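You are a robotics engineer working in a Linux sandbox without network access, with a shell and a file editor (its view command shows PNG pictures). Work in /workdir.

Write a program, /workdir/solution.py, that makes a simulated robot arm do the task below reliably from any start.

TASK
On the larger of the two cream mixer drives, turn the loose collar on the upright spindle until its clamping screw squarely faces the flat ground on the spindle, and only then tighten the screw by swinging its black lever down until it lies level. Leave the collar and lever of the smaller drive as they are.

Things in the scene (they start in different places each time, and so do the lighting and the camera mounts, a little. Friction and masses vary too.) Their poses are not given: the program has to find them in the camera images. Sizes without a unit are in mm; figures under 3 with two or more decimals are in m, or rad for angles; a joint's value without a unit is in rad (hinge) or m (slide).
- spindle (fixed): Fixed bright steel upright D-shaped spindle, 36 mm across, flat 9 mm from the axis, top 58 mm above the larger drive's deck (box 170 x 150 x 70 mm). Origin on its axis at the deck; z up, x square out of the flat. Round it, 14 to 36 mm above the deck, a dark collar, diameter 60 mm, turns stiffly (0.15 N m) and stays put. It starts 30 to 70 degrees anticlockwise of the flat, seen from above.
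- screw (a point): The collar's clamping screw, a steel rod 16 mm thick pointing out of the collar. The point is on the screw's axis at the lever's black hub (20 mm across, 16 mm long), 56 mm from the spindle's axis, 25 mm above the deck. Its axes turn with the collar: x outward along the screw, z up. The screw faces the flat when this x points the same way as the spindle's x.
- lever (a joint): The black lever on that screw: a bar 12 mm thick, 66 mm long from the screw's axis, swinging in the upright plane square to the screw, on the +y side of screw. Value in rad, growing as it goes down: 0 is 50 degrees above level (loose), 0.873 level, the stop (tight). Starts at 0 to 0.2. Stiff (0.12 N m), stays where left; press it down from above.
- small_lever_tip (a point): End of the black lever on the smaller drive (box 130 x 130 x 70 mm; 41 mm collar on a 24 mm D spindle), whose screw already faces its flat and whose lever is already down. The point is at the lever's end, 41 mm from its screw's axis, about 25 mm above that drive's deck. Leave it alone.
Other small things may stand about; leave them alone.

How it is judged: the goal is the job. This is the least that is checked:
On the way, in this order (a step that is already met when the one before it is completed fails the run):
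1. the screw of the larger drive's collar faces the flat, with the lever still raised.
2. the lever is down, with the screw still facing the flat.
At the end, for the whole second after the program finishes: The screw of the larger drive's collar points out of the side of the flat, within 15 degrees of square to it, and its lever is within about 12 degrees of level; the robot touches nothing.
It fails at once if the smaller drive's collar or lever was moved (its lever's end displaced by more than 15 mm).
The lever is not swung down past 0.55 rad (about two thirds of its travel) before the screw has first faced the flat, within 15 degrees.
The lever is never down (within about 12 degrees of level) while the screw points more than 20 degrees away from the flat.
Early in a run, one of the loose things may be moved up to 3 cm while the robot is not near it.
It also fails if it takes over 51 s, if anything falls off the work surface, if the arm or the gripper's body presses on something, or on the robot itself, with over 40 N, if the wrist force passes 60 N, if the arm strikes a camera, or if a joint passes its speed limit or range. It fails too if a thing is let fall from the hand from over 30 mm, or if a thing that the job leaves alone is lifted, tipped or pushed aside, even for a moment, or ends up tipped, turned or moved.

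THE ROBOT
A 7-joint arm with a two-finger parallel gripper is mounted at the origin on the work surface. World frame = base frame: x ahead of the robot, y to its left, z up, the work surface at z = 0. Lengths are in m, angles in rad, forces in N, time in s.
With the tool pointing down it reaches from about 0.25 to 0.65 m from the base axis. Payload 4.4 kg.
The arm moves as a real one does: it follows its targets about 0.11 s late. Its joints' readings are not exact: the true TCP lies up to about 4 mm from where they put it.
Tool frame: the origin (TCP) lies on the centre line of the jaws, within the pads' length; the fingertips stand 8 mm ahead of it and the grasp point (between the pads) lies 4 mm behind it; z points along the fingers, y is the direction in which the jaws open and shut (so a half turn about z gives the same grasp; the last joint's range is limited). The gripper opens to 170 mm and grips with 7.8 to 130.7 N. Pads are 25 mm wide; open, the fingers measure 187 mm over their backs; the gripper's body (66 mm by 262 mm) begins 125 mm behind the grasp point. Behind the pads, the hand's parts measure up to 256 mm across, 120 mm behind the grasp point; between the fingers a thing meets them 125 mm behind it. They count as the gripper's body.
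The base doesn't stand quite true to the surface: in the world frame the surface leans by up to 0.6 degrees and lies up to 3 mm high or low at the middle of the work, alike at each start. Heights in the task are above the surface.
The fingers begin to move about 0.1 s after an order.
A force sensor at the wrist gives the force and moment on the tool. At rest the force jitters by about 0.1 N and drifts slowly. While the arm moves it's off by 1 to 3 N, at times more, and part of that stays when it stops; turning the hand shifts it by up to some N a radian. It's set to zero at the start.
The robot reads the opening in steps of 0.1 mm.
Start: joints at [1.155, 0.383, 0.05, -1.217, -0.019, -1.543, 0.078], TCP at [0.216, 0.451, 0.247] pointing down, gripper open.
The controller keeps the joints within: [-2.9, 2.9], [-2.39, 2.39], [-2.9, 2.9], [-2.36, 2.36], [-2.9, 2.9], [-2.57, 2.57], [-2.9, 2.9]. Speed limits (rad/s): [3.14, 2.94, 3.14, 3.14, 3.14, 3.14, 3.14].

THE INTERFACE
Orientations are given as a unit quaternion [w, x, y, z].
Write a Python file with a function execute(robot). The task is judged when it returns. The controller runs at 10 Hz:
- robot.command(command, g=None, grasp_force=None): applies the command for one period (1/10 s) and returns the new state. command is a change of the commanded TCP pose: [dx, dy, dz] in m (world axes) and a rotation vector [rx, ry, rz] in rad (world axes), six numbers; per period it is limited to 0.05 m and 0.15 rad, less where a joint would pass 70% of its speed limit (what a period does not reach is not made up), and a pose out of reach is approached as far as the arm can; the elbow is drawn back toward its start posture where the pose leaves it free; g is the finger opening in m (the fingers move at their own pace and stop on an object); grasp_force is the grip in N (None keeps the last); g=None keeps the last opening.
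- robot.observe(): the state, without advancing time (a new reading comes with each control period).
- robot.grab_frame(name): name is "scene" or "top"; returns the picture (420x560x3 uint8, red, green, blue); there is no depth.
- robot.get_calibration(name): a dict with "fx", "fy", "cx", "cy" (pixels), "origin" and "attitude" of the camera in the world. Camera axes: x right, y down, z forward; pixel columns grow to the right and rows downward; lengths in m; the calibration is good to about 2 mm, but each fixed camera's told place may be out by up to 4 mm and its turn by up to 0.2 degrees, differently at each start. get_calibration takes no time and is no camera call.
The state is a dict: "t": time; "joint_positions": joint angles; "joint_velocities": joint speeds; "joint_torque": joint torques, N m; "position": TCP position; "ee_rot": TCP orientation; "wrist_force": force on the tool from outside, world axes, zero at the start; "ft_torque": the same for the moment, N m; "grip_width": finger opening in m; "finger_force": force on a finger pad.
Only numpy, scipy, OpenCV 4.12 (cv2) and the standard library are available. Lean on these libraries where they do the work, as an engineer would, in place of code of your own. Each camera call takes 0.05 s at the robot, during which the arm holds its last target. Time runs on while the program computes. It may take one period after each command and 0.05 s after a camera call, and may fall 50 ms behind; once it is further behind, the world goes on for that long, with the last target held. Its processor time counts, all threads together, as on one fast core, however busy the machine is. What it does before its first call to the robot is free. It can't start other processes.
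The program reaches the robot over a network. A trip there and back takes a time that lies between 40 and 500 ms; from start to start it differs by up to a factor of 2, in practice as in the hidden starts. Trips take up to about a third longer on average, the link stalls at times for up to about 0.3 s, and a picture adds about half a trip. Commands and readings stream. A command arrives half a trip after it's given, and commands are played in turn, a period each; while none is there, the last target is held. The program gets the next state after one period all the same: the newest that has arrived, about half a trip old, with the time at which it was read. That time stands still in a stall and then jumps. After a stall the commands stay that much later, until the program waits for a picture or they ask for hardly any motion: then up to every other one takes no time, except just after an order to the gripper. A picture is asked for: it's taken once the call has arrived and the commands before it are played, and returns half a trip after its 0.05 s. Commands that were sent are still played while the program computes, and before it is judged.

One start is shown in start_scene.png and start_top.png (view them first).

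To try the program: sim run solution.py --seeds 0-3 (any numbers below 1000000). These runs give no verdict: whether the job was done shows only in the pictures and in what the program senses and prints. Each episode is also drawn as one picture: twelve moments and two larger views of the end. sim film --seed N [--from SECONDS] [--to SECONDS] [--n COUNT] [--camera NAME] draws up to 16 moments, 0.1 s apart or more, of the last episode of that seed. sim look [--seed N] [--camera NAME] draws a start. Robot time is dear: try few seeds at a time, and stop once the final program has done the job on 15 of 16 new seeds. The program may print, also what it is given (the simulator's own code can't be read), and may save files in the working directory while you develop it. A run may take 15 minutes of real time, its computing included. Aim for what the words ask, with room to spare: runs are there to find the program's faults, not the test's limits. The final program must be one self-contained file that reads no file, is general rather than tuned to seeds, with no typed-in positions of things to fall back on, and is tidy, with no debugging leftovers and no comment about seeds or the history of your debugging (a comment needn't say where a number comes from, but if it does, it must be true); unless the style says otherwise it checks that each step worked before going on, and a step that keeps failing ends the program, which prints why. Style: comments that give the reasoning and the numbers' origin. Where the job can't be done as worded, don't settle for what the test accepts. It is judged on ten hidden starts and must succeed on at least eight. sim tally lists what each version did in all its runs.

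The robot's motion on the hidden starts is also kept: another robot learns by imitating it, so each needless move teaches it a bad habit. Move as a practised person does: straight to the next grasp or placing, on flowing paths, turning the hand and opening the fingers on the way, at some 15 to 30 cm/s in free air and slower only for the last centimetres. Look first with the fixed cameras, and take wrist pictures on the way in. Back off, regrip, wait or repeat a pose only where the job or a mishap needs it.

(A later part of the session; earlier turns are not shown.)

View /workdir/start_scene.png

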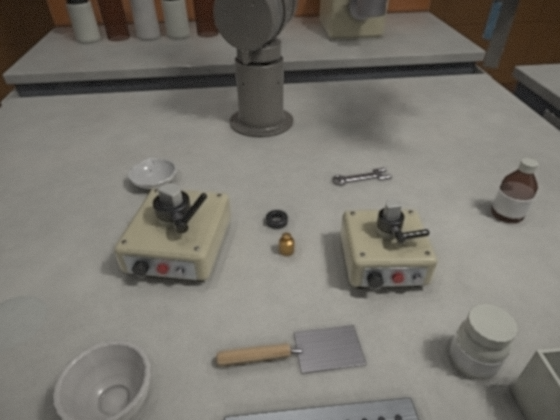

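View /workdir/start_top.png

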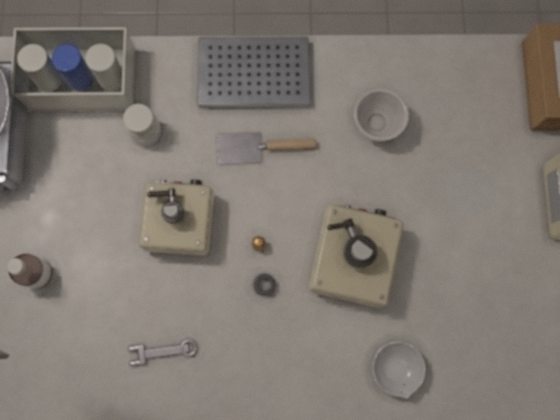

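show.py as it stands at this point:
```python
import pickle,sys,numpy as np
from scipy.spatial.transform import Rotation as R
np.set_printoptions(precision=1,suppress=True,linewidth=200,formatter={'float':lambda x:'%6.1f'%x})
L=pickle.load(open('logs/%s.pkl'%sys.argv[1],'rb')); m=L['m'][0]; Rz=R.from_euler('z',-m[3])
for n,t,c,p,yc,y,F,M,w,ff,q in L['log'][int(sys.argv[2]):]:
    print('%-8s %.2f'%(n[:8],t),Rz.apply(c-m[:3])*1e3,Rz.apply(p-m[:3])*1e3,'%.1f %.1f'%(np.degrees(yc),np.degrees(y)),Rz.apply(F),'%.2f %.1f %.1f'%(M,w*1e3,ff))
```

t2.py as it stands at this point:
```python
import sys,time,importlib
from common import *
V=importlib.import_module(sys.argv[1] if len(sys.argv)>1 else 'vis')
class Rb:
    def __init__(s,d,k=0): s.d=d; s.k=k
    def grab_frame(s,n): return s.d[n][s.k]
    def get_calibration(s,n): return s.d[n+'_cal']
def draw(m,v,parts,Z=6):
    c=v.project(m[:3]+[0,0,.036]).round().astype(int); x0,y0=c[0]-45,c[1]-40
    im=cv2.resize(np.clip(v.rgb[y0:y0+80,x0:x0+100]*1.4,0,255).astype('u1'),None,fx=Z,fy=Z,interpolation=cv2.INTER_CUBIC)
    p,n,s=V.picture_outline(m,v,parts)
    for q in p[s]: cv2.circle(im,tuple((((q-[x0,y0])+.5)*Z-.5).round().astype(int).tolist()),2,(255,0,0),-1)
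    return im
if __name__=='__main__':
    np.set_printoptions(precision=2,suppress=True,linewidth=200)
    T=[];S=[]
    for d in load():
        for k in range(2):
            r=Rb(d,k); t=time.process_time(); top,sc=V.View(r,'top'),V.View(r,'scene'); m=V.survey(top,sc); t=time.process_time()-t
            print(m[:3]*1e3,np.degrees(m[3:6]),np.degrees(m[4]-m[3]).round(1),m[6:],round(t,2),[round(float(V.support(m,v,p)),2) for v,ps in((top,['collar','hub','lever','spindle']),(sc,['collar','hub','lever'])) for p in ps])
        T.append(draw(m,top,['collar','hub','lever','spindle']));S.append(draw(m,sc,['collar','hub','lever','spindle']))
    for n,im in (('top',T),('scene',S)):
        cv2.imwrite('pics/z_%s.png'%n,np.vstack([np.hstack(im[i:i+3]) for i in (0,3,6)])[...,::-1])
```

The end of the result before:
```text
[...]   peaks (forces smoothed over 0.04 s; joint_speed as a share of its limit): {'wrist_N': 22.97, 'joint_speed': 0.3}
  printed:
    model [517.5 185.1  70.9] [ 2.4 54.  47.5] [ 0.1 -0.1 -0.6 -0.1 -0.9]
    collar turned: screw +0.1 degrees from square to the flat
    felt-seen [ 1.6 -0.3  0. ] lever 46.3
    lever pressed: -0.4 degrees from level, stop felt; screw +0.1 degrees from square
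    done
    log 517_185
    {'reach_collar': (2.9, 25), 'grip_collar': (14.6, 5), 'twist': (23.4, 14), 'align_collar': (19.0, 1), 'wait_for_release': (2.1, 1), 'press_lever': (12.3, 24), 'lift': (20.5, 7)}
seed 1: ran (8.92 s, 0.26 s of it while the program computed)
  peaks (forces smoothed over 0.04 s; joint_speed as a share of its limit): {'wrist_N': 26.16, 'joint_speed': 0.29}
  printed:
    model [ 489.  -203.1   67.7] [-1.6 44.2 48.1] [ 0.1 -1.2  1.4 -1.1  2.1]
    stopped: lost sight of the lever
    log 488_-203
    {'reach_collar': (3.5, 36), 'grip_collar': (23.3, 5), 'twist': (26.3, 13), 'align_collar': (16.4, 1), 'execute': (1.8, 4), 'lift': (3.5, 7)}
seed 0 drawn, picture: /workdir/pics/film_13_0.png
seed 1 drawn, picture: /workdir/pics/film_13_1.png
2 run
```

```bash
cd /workdir; python3 show.py 517_185 15; python3 show.py 488_-203 30; cat > ov.py <<'E'
import sys,pickle
sys.argv,keys=[sys.argv[0],'solution'],sys.argv[1:]
from t2 import *
class Rv:
    def __init__(s,v): s.v=v
    def grab_frame(s,n): return s.v[1]
    def get_calibration(s,n): return s.v[2]
rows=[]
for k in keys:
    L=pickle.load(open('logs/%s.pkl'%k,'rb')); ms=[L['m'][0]]+L['m']; row=[]
    for i in range(4):
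        v=L['views'][min(i,len(L['views'])-1)]; m=ms[min(i,len(ms)-1)]
        row.append(draw(m,V.View(Rv(v),v[0]),['hub','lever']+['spindle']*(i==0),4))
    rows.append(np.hstack(row))
cv2.imwrite('pics/ov.png',np.vstack(rows)[...,::-1])
E
python3 ov.py 517_185 488_-203
```

View /workdir/pics/ov.png

```text
reach_co 2.09 [ -27.0   25.9  143.7] [ -56.3   50.5  162.4] 54.9 55.9 [   0.4    0.4    0.5] -0.00 89.9 0.0
reach_co 2.19 [ -14.1   13.6  131.1] [ -37.6   32.1  154.2] 54.5 55.1 [  -0.1   -0.2    0.4] 0.00 89.9 0.0
reach_co 2.29 [  -5.8    5.6  116.5] [ -21.9   15.7  142.9] 54.2 54.4 [   2.5   -0.4    1.2] 0.01 89.9 0.0
reach_co 2.38 [  -1.1    1.1   99.3] [  -9.5    5.4  132.0] 54.1 54.0 [   0.4   -2.3    0.7] -0.01 89.9 0.0
reach_co 2.49 [   0.0    0.0   78.7] [  -0.1   -0.6  115.3] 54.0 53.8 [  -0.2   -0.3   -0.1] -0.00 89.9 0.0
reach_co 2.59 [   0.0    0.0   61.5] [   2.9   -3.0   96.3] 54.0 53.7 [  -0.2   -0.7    0.2] -0.00 89.9 0.0
reach_co 2.68 [   0.0    0.0   49.7] [   3.0   -3.7   78.8] 54.0 53.7 [   0.3    0.2   -1.8] 0.00 89.9 0.0
reach_co 2.79 [   0.0    0.0   40.0] [   2.6   -4.1   62.5] 54.0 53.7 [   0.9   -0.4   -1.9] -0.01 89.9 0.0
reach_co 2.89 [   0.0    0.0   31.8] [   2.7   -3.1   51.3] 54.0 53.8 [   0.5   -1.4    0.6] -0.00 89.9 0.0
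reach_co 2.99 [   0.0    0.0   29.0] [   2.1   -1.7   40.6] 54.0 53.9 [   0.3   -1.2   -0.6] -0.01 89.9 0.0
grip_col 3.08 [   0.0    0.0   29.0] [   0.8   -0.8   33.4] 54.0 54.0 [   1.0    1.0   -0.6] -0.00 89.9 0.0
grip_col 3.18 [   0.0    0.0   29.0] [   0.2    0.3   30.4] 54.0 54.0 [   0.2   -0.4   -0.9] -0.01 85.7 0.0
grip_col 3.29 [   0.0    0.0   29.0] [   0.1    1.4   29.8] 54.0 54.0 [   0.4   -0.1    0.0] -0.00 69.5 0.0
grip_col 3.38 [   0.0    0.0   29.0] [   1.1    0.9   29.4] 54.0 53.9 [   9.3   -8.4   -7.5] 0.06 62.3 4.4
grip_col 3.49 [   0.7    0.3   29.1] [   2.1    0.1   29.3] 54.0 53.8 [   2.9   -4.9    7.2] 0.15 59.8 12.1
twist    3.58 [   1.4    0.1   29.3] [   2.1    0.2   29.2] 53.2 53.8 [  -4.9   -6.7   18.1] 0.10 59.8 12.0
twist    3.68 [   1.7   -0.0   29.6] [   2.2    0.2   29.1] 50.7 53.4 [  -8.1   -6.8   20.8] 0.17 59.8 12.0
twist    3.79 [   1.8   -0.0   29.8] [   2.2    0.2   29.1] 47.1 51.7 [  -4.9   -6.5   19.0] 0.17 59.8 12.0
twist    3.88 [   1.9   -0.1   29.8] [   2.2    0.1   29.2] 42.4 49.1 [  -6.0    1.6   11.9] 0.17 59.8 12.0
twist    3.98 [   1.9    0.0   29.7] [   2.2    0.1   29.1] 37.0 45.1 [  -7.4    0.9   15.1] 0.17 59.8 12.0
twist    4.09 [   1.9    0.1   29.7] [   2.3    0.0   29.1] 31.2 39.7 [  -6.9    0.4   16.2] 0.17 59.8 12.0
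twist    4.19 [   2.0    0.1   29.8] [   2.3   -0.0   29.1] 25.3 34.2 [  -6.2   -0.4   16.2] 0.17 59.8 12.0
twist    4.29 [   2.0    0.0   29.8] [   2.3   -0.1   29.1] 19.5 28.4 [  -7.1    0.9   16.3] 0.16 59.8 12.0
twist    4.38 [   2.0   -0.0   29.8] [   2.3   -0.1   29.1] 14.1 23.0 [  -8.4    1.7   16.2] 0.17 59.8 12.0
twist    4.49 [   2.0   -0.0   29.8] [   2.4   -0.2   29.1] 9.4 17.0 [  -6.5    1.3   16.8] 0.16 59.8 12.0
twist    4.59 [   2.1   -0.1   29.8] [   2.4   -0.2   29.1] 5.7 12.0 [  -6.4    0.4   16.3] 0.16 59.8 12.0
twist    4.69 [   2.1   -0.1   29.8] [   2.4   -0.3   29.1] 3.3 7.9 [  -7.4   -0.3   17.6] 0.14 59.8 12.0
twist    4.79 [   2.1   -0.2   29.8] [   2.4   -0.3   29.1] 2.4 4.8 [  -7.2    0.4   17.2] 0.13 59.8 12.0
twist    4.89 [   2.1   -0.2   29.8] [   2.4   -0.3   29.1] 2.4 3.2 [  -6.9    0.3   17.7] 0.13 59.8 12.0
align_co 4.99 [   2.1   -0.2   29.8] [   2.4   -0.3   29.1] 2.4 2.5 [  -6.5   -0.9   17.8] 0.14 59.8 12.0
wait_for 5.22 [   2.1   -0.2   29.8] [   2.4    1.8   28.2] 2.4 2.4 [   1.2   -1.7    0.2] -0.02 78.9 0.0
press_le 5.31 [   2.1   -0.2   32.6] [   2.9    1.0   28.1] 2.4 2.4 [   1.7   -1.8   -0.2] -0.02 79.9 0.0
press_le 5.42 [   2.5   -0.5   40.9] [   2.4    0.4   27.8] 2.4 2.4 [   2.3   -0.5   -1.9] -0.01 80.0 0.0
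press_le 5.51 [   4.4   -1.6   54.6] [  -0.9   -0.9   31.0] 2.4 2.4 [   0.0   -2.3   -2.2] -0.02 80.0 0.0
press_le 5.61 [  10.0   -4.7   71.9] [   0.9   -1.5   43.8] 2.4 2.4 [   1.0   -0.4   -0.5] -0.02 80.0 0.0
press_le 5.72 [  19.0   -9.6   85.5] [   6.5   -3.2   62.4] 2.4 2.5 [   1.1   -2.9    1.6] -0.01 80.0 0.0
press_le 5.82 [  30.3  -15.4   93.8] [  14.8   -6.7   79.2] 2.4 2.4 [   0.9   -2.2    0.3] -0.02 80.0 0.0
press_le 5.92 [  42.1  -20.8   96.4] [  26.5  -11.6   95.2] 2.4 2.4 [   1.7   -2.2    3.4] -0.02 80.0 0.0
press_le 6.01 [  51.4  -24.0   94.0] [  37.7  -16.8  102.1] 2.4 2.3 [   1.9   -0.8    2.6] -0.02 80.0 0.0
press_le 6.12 [  56.6  -24.2   88.3] [  49.0  -21.7  101.8] 2.4 2.3 [   1.8   -1.6    1.0] -0.02 80.0 0.0
press_le 6.21 [  57.6  -21.0   81.9] [  55.2  -23.6   96.7] 2.4 2.3 [   2.2   -2.6    1.2] -0.02 80.0 0.0
press_le 6.31 [  57.6  -16.3   77.2] [  55.1  -23.2   88.7] 2.4 2.4 [  -0.8   -2.3   -0.4] -0.01 80.0 0.0
press_le 6.41 [  57.6  -12.0   72.0] [  57.9  -20.6   83.3] 2.4 2.2 [   2.0   -2.1    0.1] -0.02 80.0 0.0
press_le 6.51 [  57.6   -8.2   66.4] [  58.9  -17.0   77.6] 2.4 2.1 [  -0.1   -2.2   -0.2] -0.02 80.0 0.0
press_le 6.62 [  57.6   -5.0   60.5] [  58.8  -11.5   71.1] 2.4 2.2 [   1.6   -0.6    3.8] -0.04 80.0 1.3
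press_le 6.72 [  57.6   -2.4   54.2] [  58.6   -6.7   64.7] 2.4 2.3 [   3.3   -0.8    4.1] -0.07 80.0 1.3
press_le 6.82 [  57.6   -0.4   47.9] [  58.3   -3.4   58.5] 2.4 2.4 [   2.7   -0.4    3.2] -0.08 80.0 1.3
press_le 6.91 [  57.6    0.4   44.2] [  58.1   -1.0   52.5] 2.4 2.4 [   2.2    1.0    3.8] -0.08 80.0 1.3
press_le 7.02 [  57.6    1.3   44.2] [  57.7    0.4   46.5] 2.4 2.4 [   2.9    0.0    2.1] -0.09 80.0 1.3
press_le 7.12 [  57.6    1.3   43.5] [  57.5    0.9   44.5] 2.4 2.5 [   3.2   -1.6    2.1] -0.11 80.0 1.1
press_le 7.21 [  57.6    1.3   42.5] [  57.3    1.5   44.0] 2.4 2.5 [   2.5   -2.9    2.1] -0.07 80.0 1.0
press_le 7.32 [  57.6    1.3   41.5] [  56.8    2.8   42.9] 2.4 2.6 [   2.4   -3.2    1.9] -0.05 80.0 1.0
press_le 7.41 [  57.6    1.3   40.5] [  56.6    3.7   41.8] 2.4 2.7 [   1.8   -2.8    2.0] -0.04 80.0 1.0
press_le 7.52 [  57.6    1.3   39.5] [  56.6    3.7   40.6] 2.4 2.6 [   1.2   -1.2    3.8] 0.01 80.0 2.1
press_le 7.62 [  57.6    1.3   38.5] [  56.8    3.7   39.9] 2.4 2.6 [  -0.6   -0.6   12.2] 0.08 80.0 6.2
lift     7.71 [  57.6    1.3   43.1] [  57.1    3.3   39.4] 2.4 2.6 [  -1.2   -1.0   18.3] 0.11 80.0 9.4
lift     7.82 [  57.6    1.3   51.4] [  57.5    3.1   39.3] 2.4 2.6 [  -2.3   -2.0   20.3] 0.16 80.0 10.2
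lift     7.92 [  57.6    1.3   65.6] [  57.1    2.9   40.7] 2.4 2.5 [   3.2    0.1    1.9] -0.09 80.0 1.1
lift     8.01 [  57.6    1.3   84.2] [  54.9    2.3   47.5] 2.4 2.6 [   0.3   -2.2   -2.5] -0.01 80.0 0.0
lift     8.11 [  57.6    1.3   98.4] [  55.5    2.3   63.6] 2.4 2.5 [   0.9   -1.6    0.7] -0.02 80.0 0.0
lift     8.22 [  57.6    1.3  106.7] [  57.0    2.8   82.3] 2.4 2.6 [   0.5   -0.5    1.6] -0.01 80.0 0.0
lift     8.32 [  57.6    1.3  109.9] [  57.5    3.0   94.4] 2.4 2.6 [   1.2   -1.8    0.9] -0.01 80.0 0.0
reach_co 3.62 [   0.0    0.0   79.1] [  -6.0    3.3  113.7] 44.2 43.7 [  -0.3   -1.6   -1.4] -0.00 89.9 0.0
reach_co 3.73 [   0.0    0.0   61.7] [   0.4   -1.9   97.7] 44.2 43.9 [   1.8    0.1   -0.8] 0.01 89.9 0.0
reach_co 3.82 [   0.0    0.0   49.9] [   1.0   -2.7   82.0] 44.2 43.9 [   0.7   -0.2   -0.5] -0.00 89.9 0.0
reach_co 3.92 [   0.0    0.0   40.1] [   0.5   -2.1   65.0] 44.2 43.9 [  -2.1   -0.0   -2.7] 0.00 89.9 0.0
reach_co 4.03 [   0.0    0.0   31.9] [   1.0   -1.2   53.2] 44.2 43.9 [  -1.9    0.3   -0.5] -0.00 89.9 0.0
reach_co 4.12 [   0.0    0.0   29.0] [   1.6    0.5   42.3] 44.2 44.0 [  -0.0    0.1   -0.2] 0.00 89.9 0.0
grip_col 4.22 [   0.0    0.0   29.0] [   0.8    0.8   34.3] 44.2 44.1 [  -0.2   -0.5   -1.2] 0.00 89.9 0.0
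grip_col 4.33 [   0.0    0.0   29.0] [   0.3    0.6   30.5] 44.2 44.2 [  -0.5    0.1   -0.2] 0.01 86.9 0.0
grip_col 4.42 [   0.0    0.0   29.0] [   0.3    0.3   29.5] 44.2 44.2 [  -0.3   -0.2    0.0] -0.00 72.7 0.0
grip_col 4.51 [   0.0    0.0   29.0] [   0.1    0.3   28.5] 44.2 44.2 [  -1.9    1.2    0.9] 0.00 65.1 2.0
grip_col 4.62 [   0.0    0.0   29.0] [   2.0   -1.6   28.2] 44.2 44.2 [  -2.2    0.6   23.1] 0.05 59.8 12.2
twist    4.72 [   0.9   -0.8   29.1] [   2.0   -1.6   27.6] 43.3 44.2 [  -1.3    0.8   25.7] 0.00 59.8 12.1
twist    4.83 [   1.4   -1.2   28.8] [   2.0   -1.6   27.1] 40.8 43.8 [  -6.4    3.3   24.8] 0.14 59.8 12.1
twist    4.92 [   1.6   -1.3   28.5] [   2.1   -1.6   26.9] 37.1 42.4 [  -7.6    4.9   24.7] 0.14 59.8 12.0
twist    5.02 [   1.7   -1.4   28.2] [   2.2   -1.7   27.0] 32.3 39.8 [  -5.5    1.7   23.9] 0.16 59.8 12.0
twist    5.12 [   1.8   -1.5   28.1] [   2.2   -1.8   27.1] 27.0 35.7 [   6.4    1.9    5.8] 0.18 59.9 12.0
twist    5.22 [   2.1   -1.6   27.7] [   2.3   -2.0   27.1] 21.3 31.2 [  11.0    0.7   -7.0] 0.18 59.9 12.0
twist    5.32 [   2.4   -1.8   27.3] [   2.4   -2.2   27.1] 15.6 25.8 [   1.9    4.7    5.1] 0.17 59.8 12.0
twist    5.42 [   2.5   -1.9   27.3] [   2.6   -2.4   27.0] 10.3 20.2 [  -2.9    7.5   13.4] 0.15 59.8 12.0
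twist    5.52 [   2.4   -2.0   27.4] [   2.6   -2.6   27.0] 5.6 14.7 [  -3.4    8.2   15.7] 0.14 59.8 12.0
twist    5.62 [   2.5   -2.2   27.5] [   2.7   -2.8   27.0] 1.8 9.1 [  -3.9    8.2   13.6] 0.14 59.8 12.0
twist    5.72 [   2.5   -2.3   27.5] [   2.7   -3.0   27.1] -0.7 4.8 [  -3.2    7.9   12.0] 0.14 59.8 12.0
twist    5.82 [   2.6   -2.5   27.5] [   2.7   -3.2   27.0] -1.6 1.7 [  -3.6    7.9   12.0] 0.13 59.8 12.0
twist    5.92 [   2.6   -2.7   27.5] [   2.7   -3.2   27.0] -1.6 -0.4 [  -3.7    7.1   11.5] 0.13 59.8 12.0
align_co 6.03 [   2.6   -2.7   27.5] [   2.7   -3.2   27.0] -1.6 -1.4 [  -5.6    3.1   15.1] 0.13 59.8 12.0
execute  6.55 [   2.7   -3.2   27.0] [   2.7   -2.6   25.9] -1.6 -1.6 [  -1.7    0.7    0.2] -0.00 80.0 0.0
execute  6.65 [   2.7   -2.6   25.9] [   2.4   -3.1   25.7] -1.6 -1.6 [  -1.5   -0.3    0.2] -0.01 84.2 0.0
execute  6.74 [   2.4   -3.1   25.7] [   2.9   -2.9   25.6] -1.6 -1.6 [  -1.2   -0.4    0.3] -0.01 89.2 0.0
execute  6.85 [   2.9   -2.9   25.6] [   2.1   -2.1   25.8] -1.6 -1.6 [  -1.4    0.6   -0.4] -0.00 89.9 0.0
lift     6.94 [   2.9   -2.9   29.0] [   1.5   -2.2   26.0] -1.6 -1.6 [  -1.5    0.2    0.1] -0.01 89.9 0.0
lift     7.05 [   2.9   -2.9   37.3] [   2.3   -2.4   27.1] -1.6 -1.6 [  -0.8    0.1   -0.8] -0.00 89.9 0.0
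lift     7.15 [   2.9   -2.9   51.5] [   1.8   -2.5   30.4] -1.6 -1.6 [  -2.0    1.4   -1.4] -0.01 89.9 0.0
lift     7.24 [   2.9   -2.9   70.1] [   0.4   -1.9   39.2] -1.6 -1.6 [  -2.3   -0.7   -2.5] -0.01 89.9 0.0
lift     7.35 [   2.9   -2.9   84.3] [   1.6   -2.3   56.6] -1.6 -1.6 [  -3.2   -0.8    0.1] -0.01 89.9 0.0
lift     7.45 [   2.9   -2.9   92.5] [   2.6   -2.6   73.9] -1.6 -1.6 [  -0.8    0.2    2.5] -0.01 89.9 0.0
lift     7.54 [   2.9   -2.9   95.8] [   3.1   -2.8   85.9] -1.6 -1.6 [  -2.3   -0.2    1.5] -0.00 89.9 0.0
```

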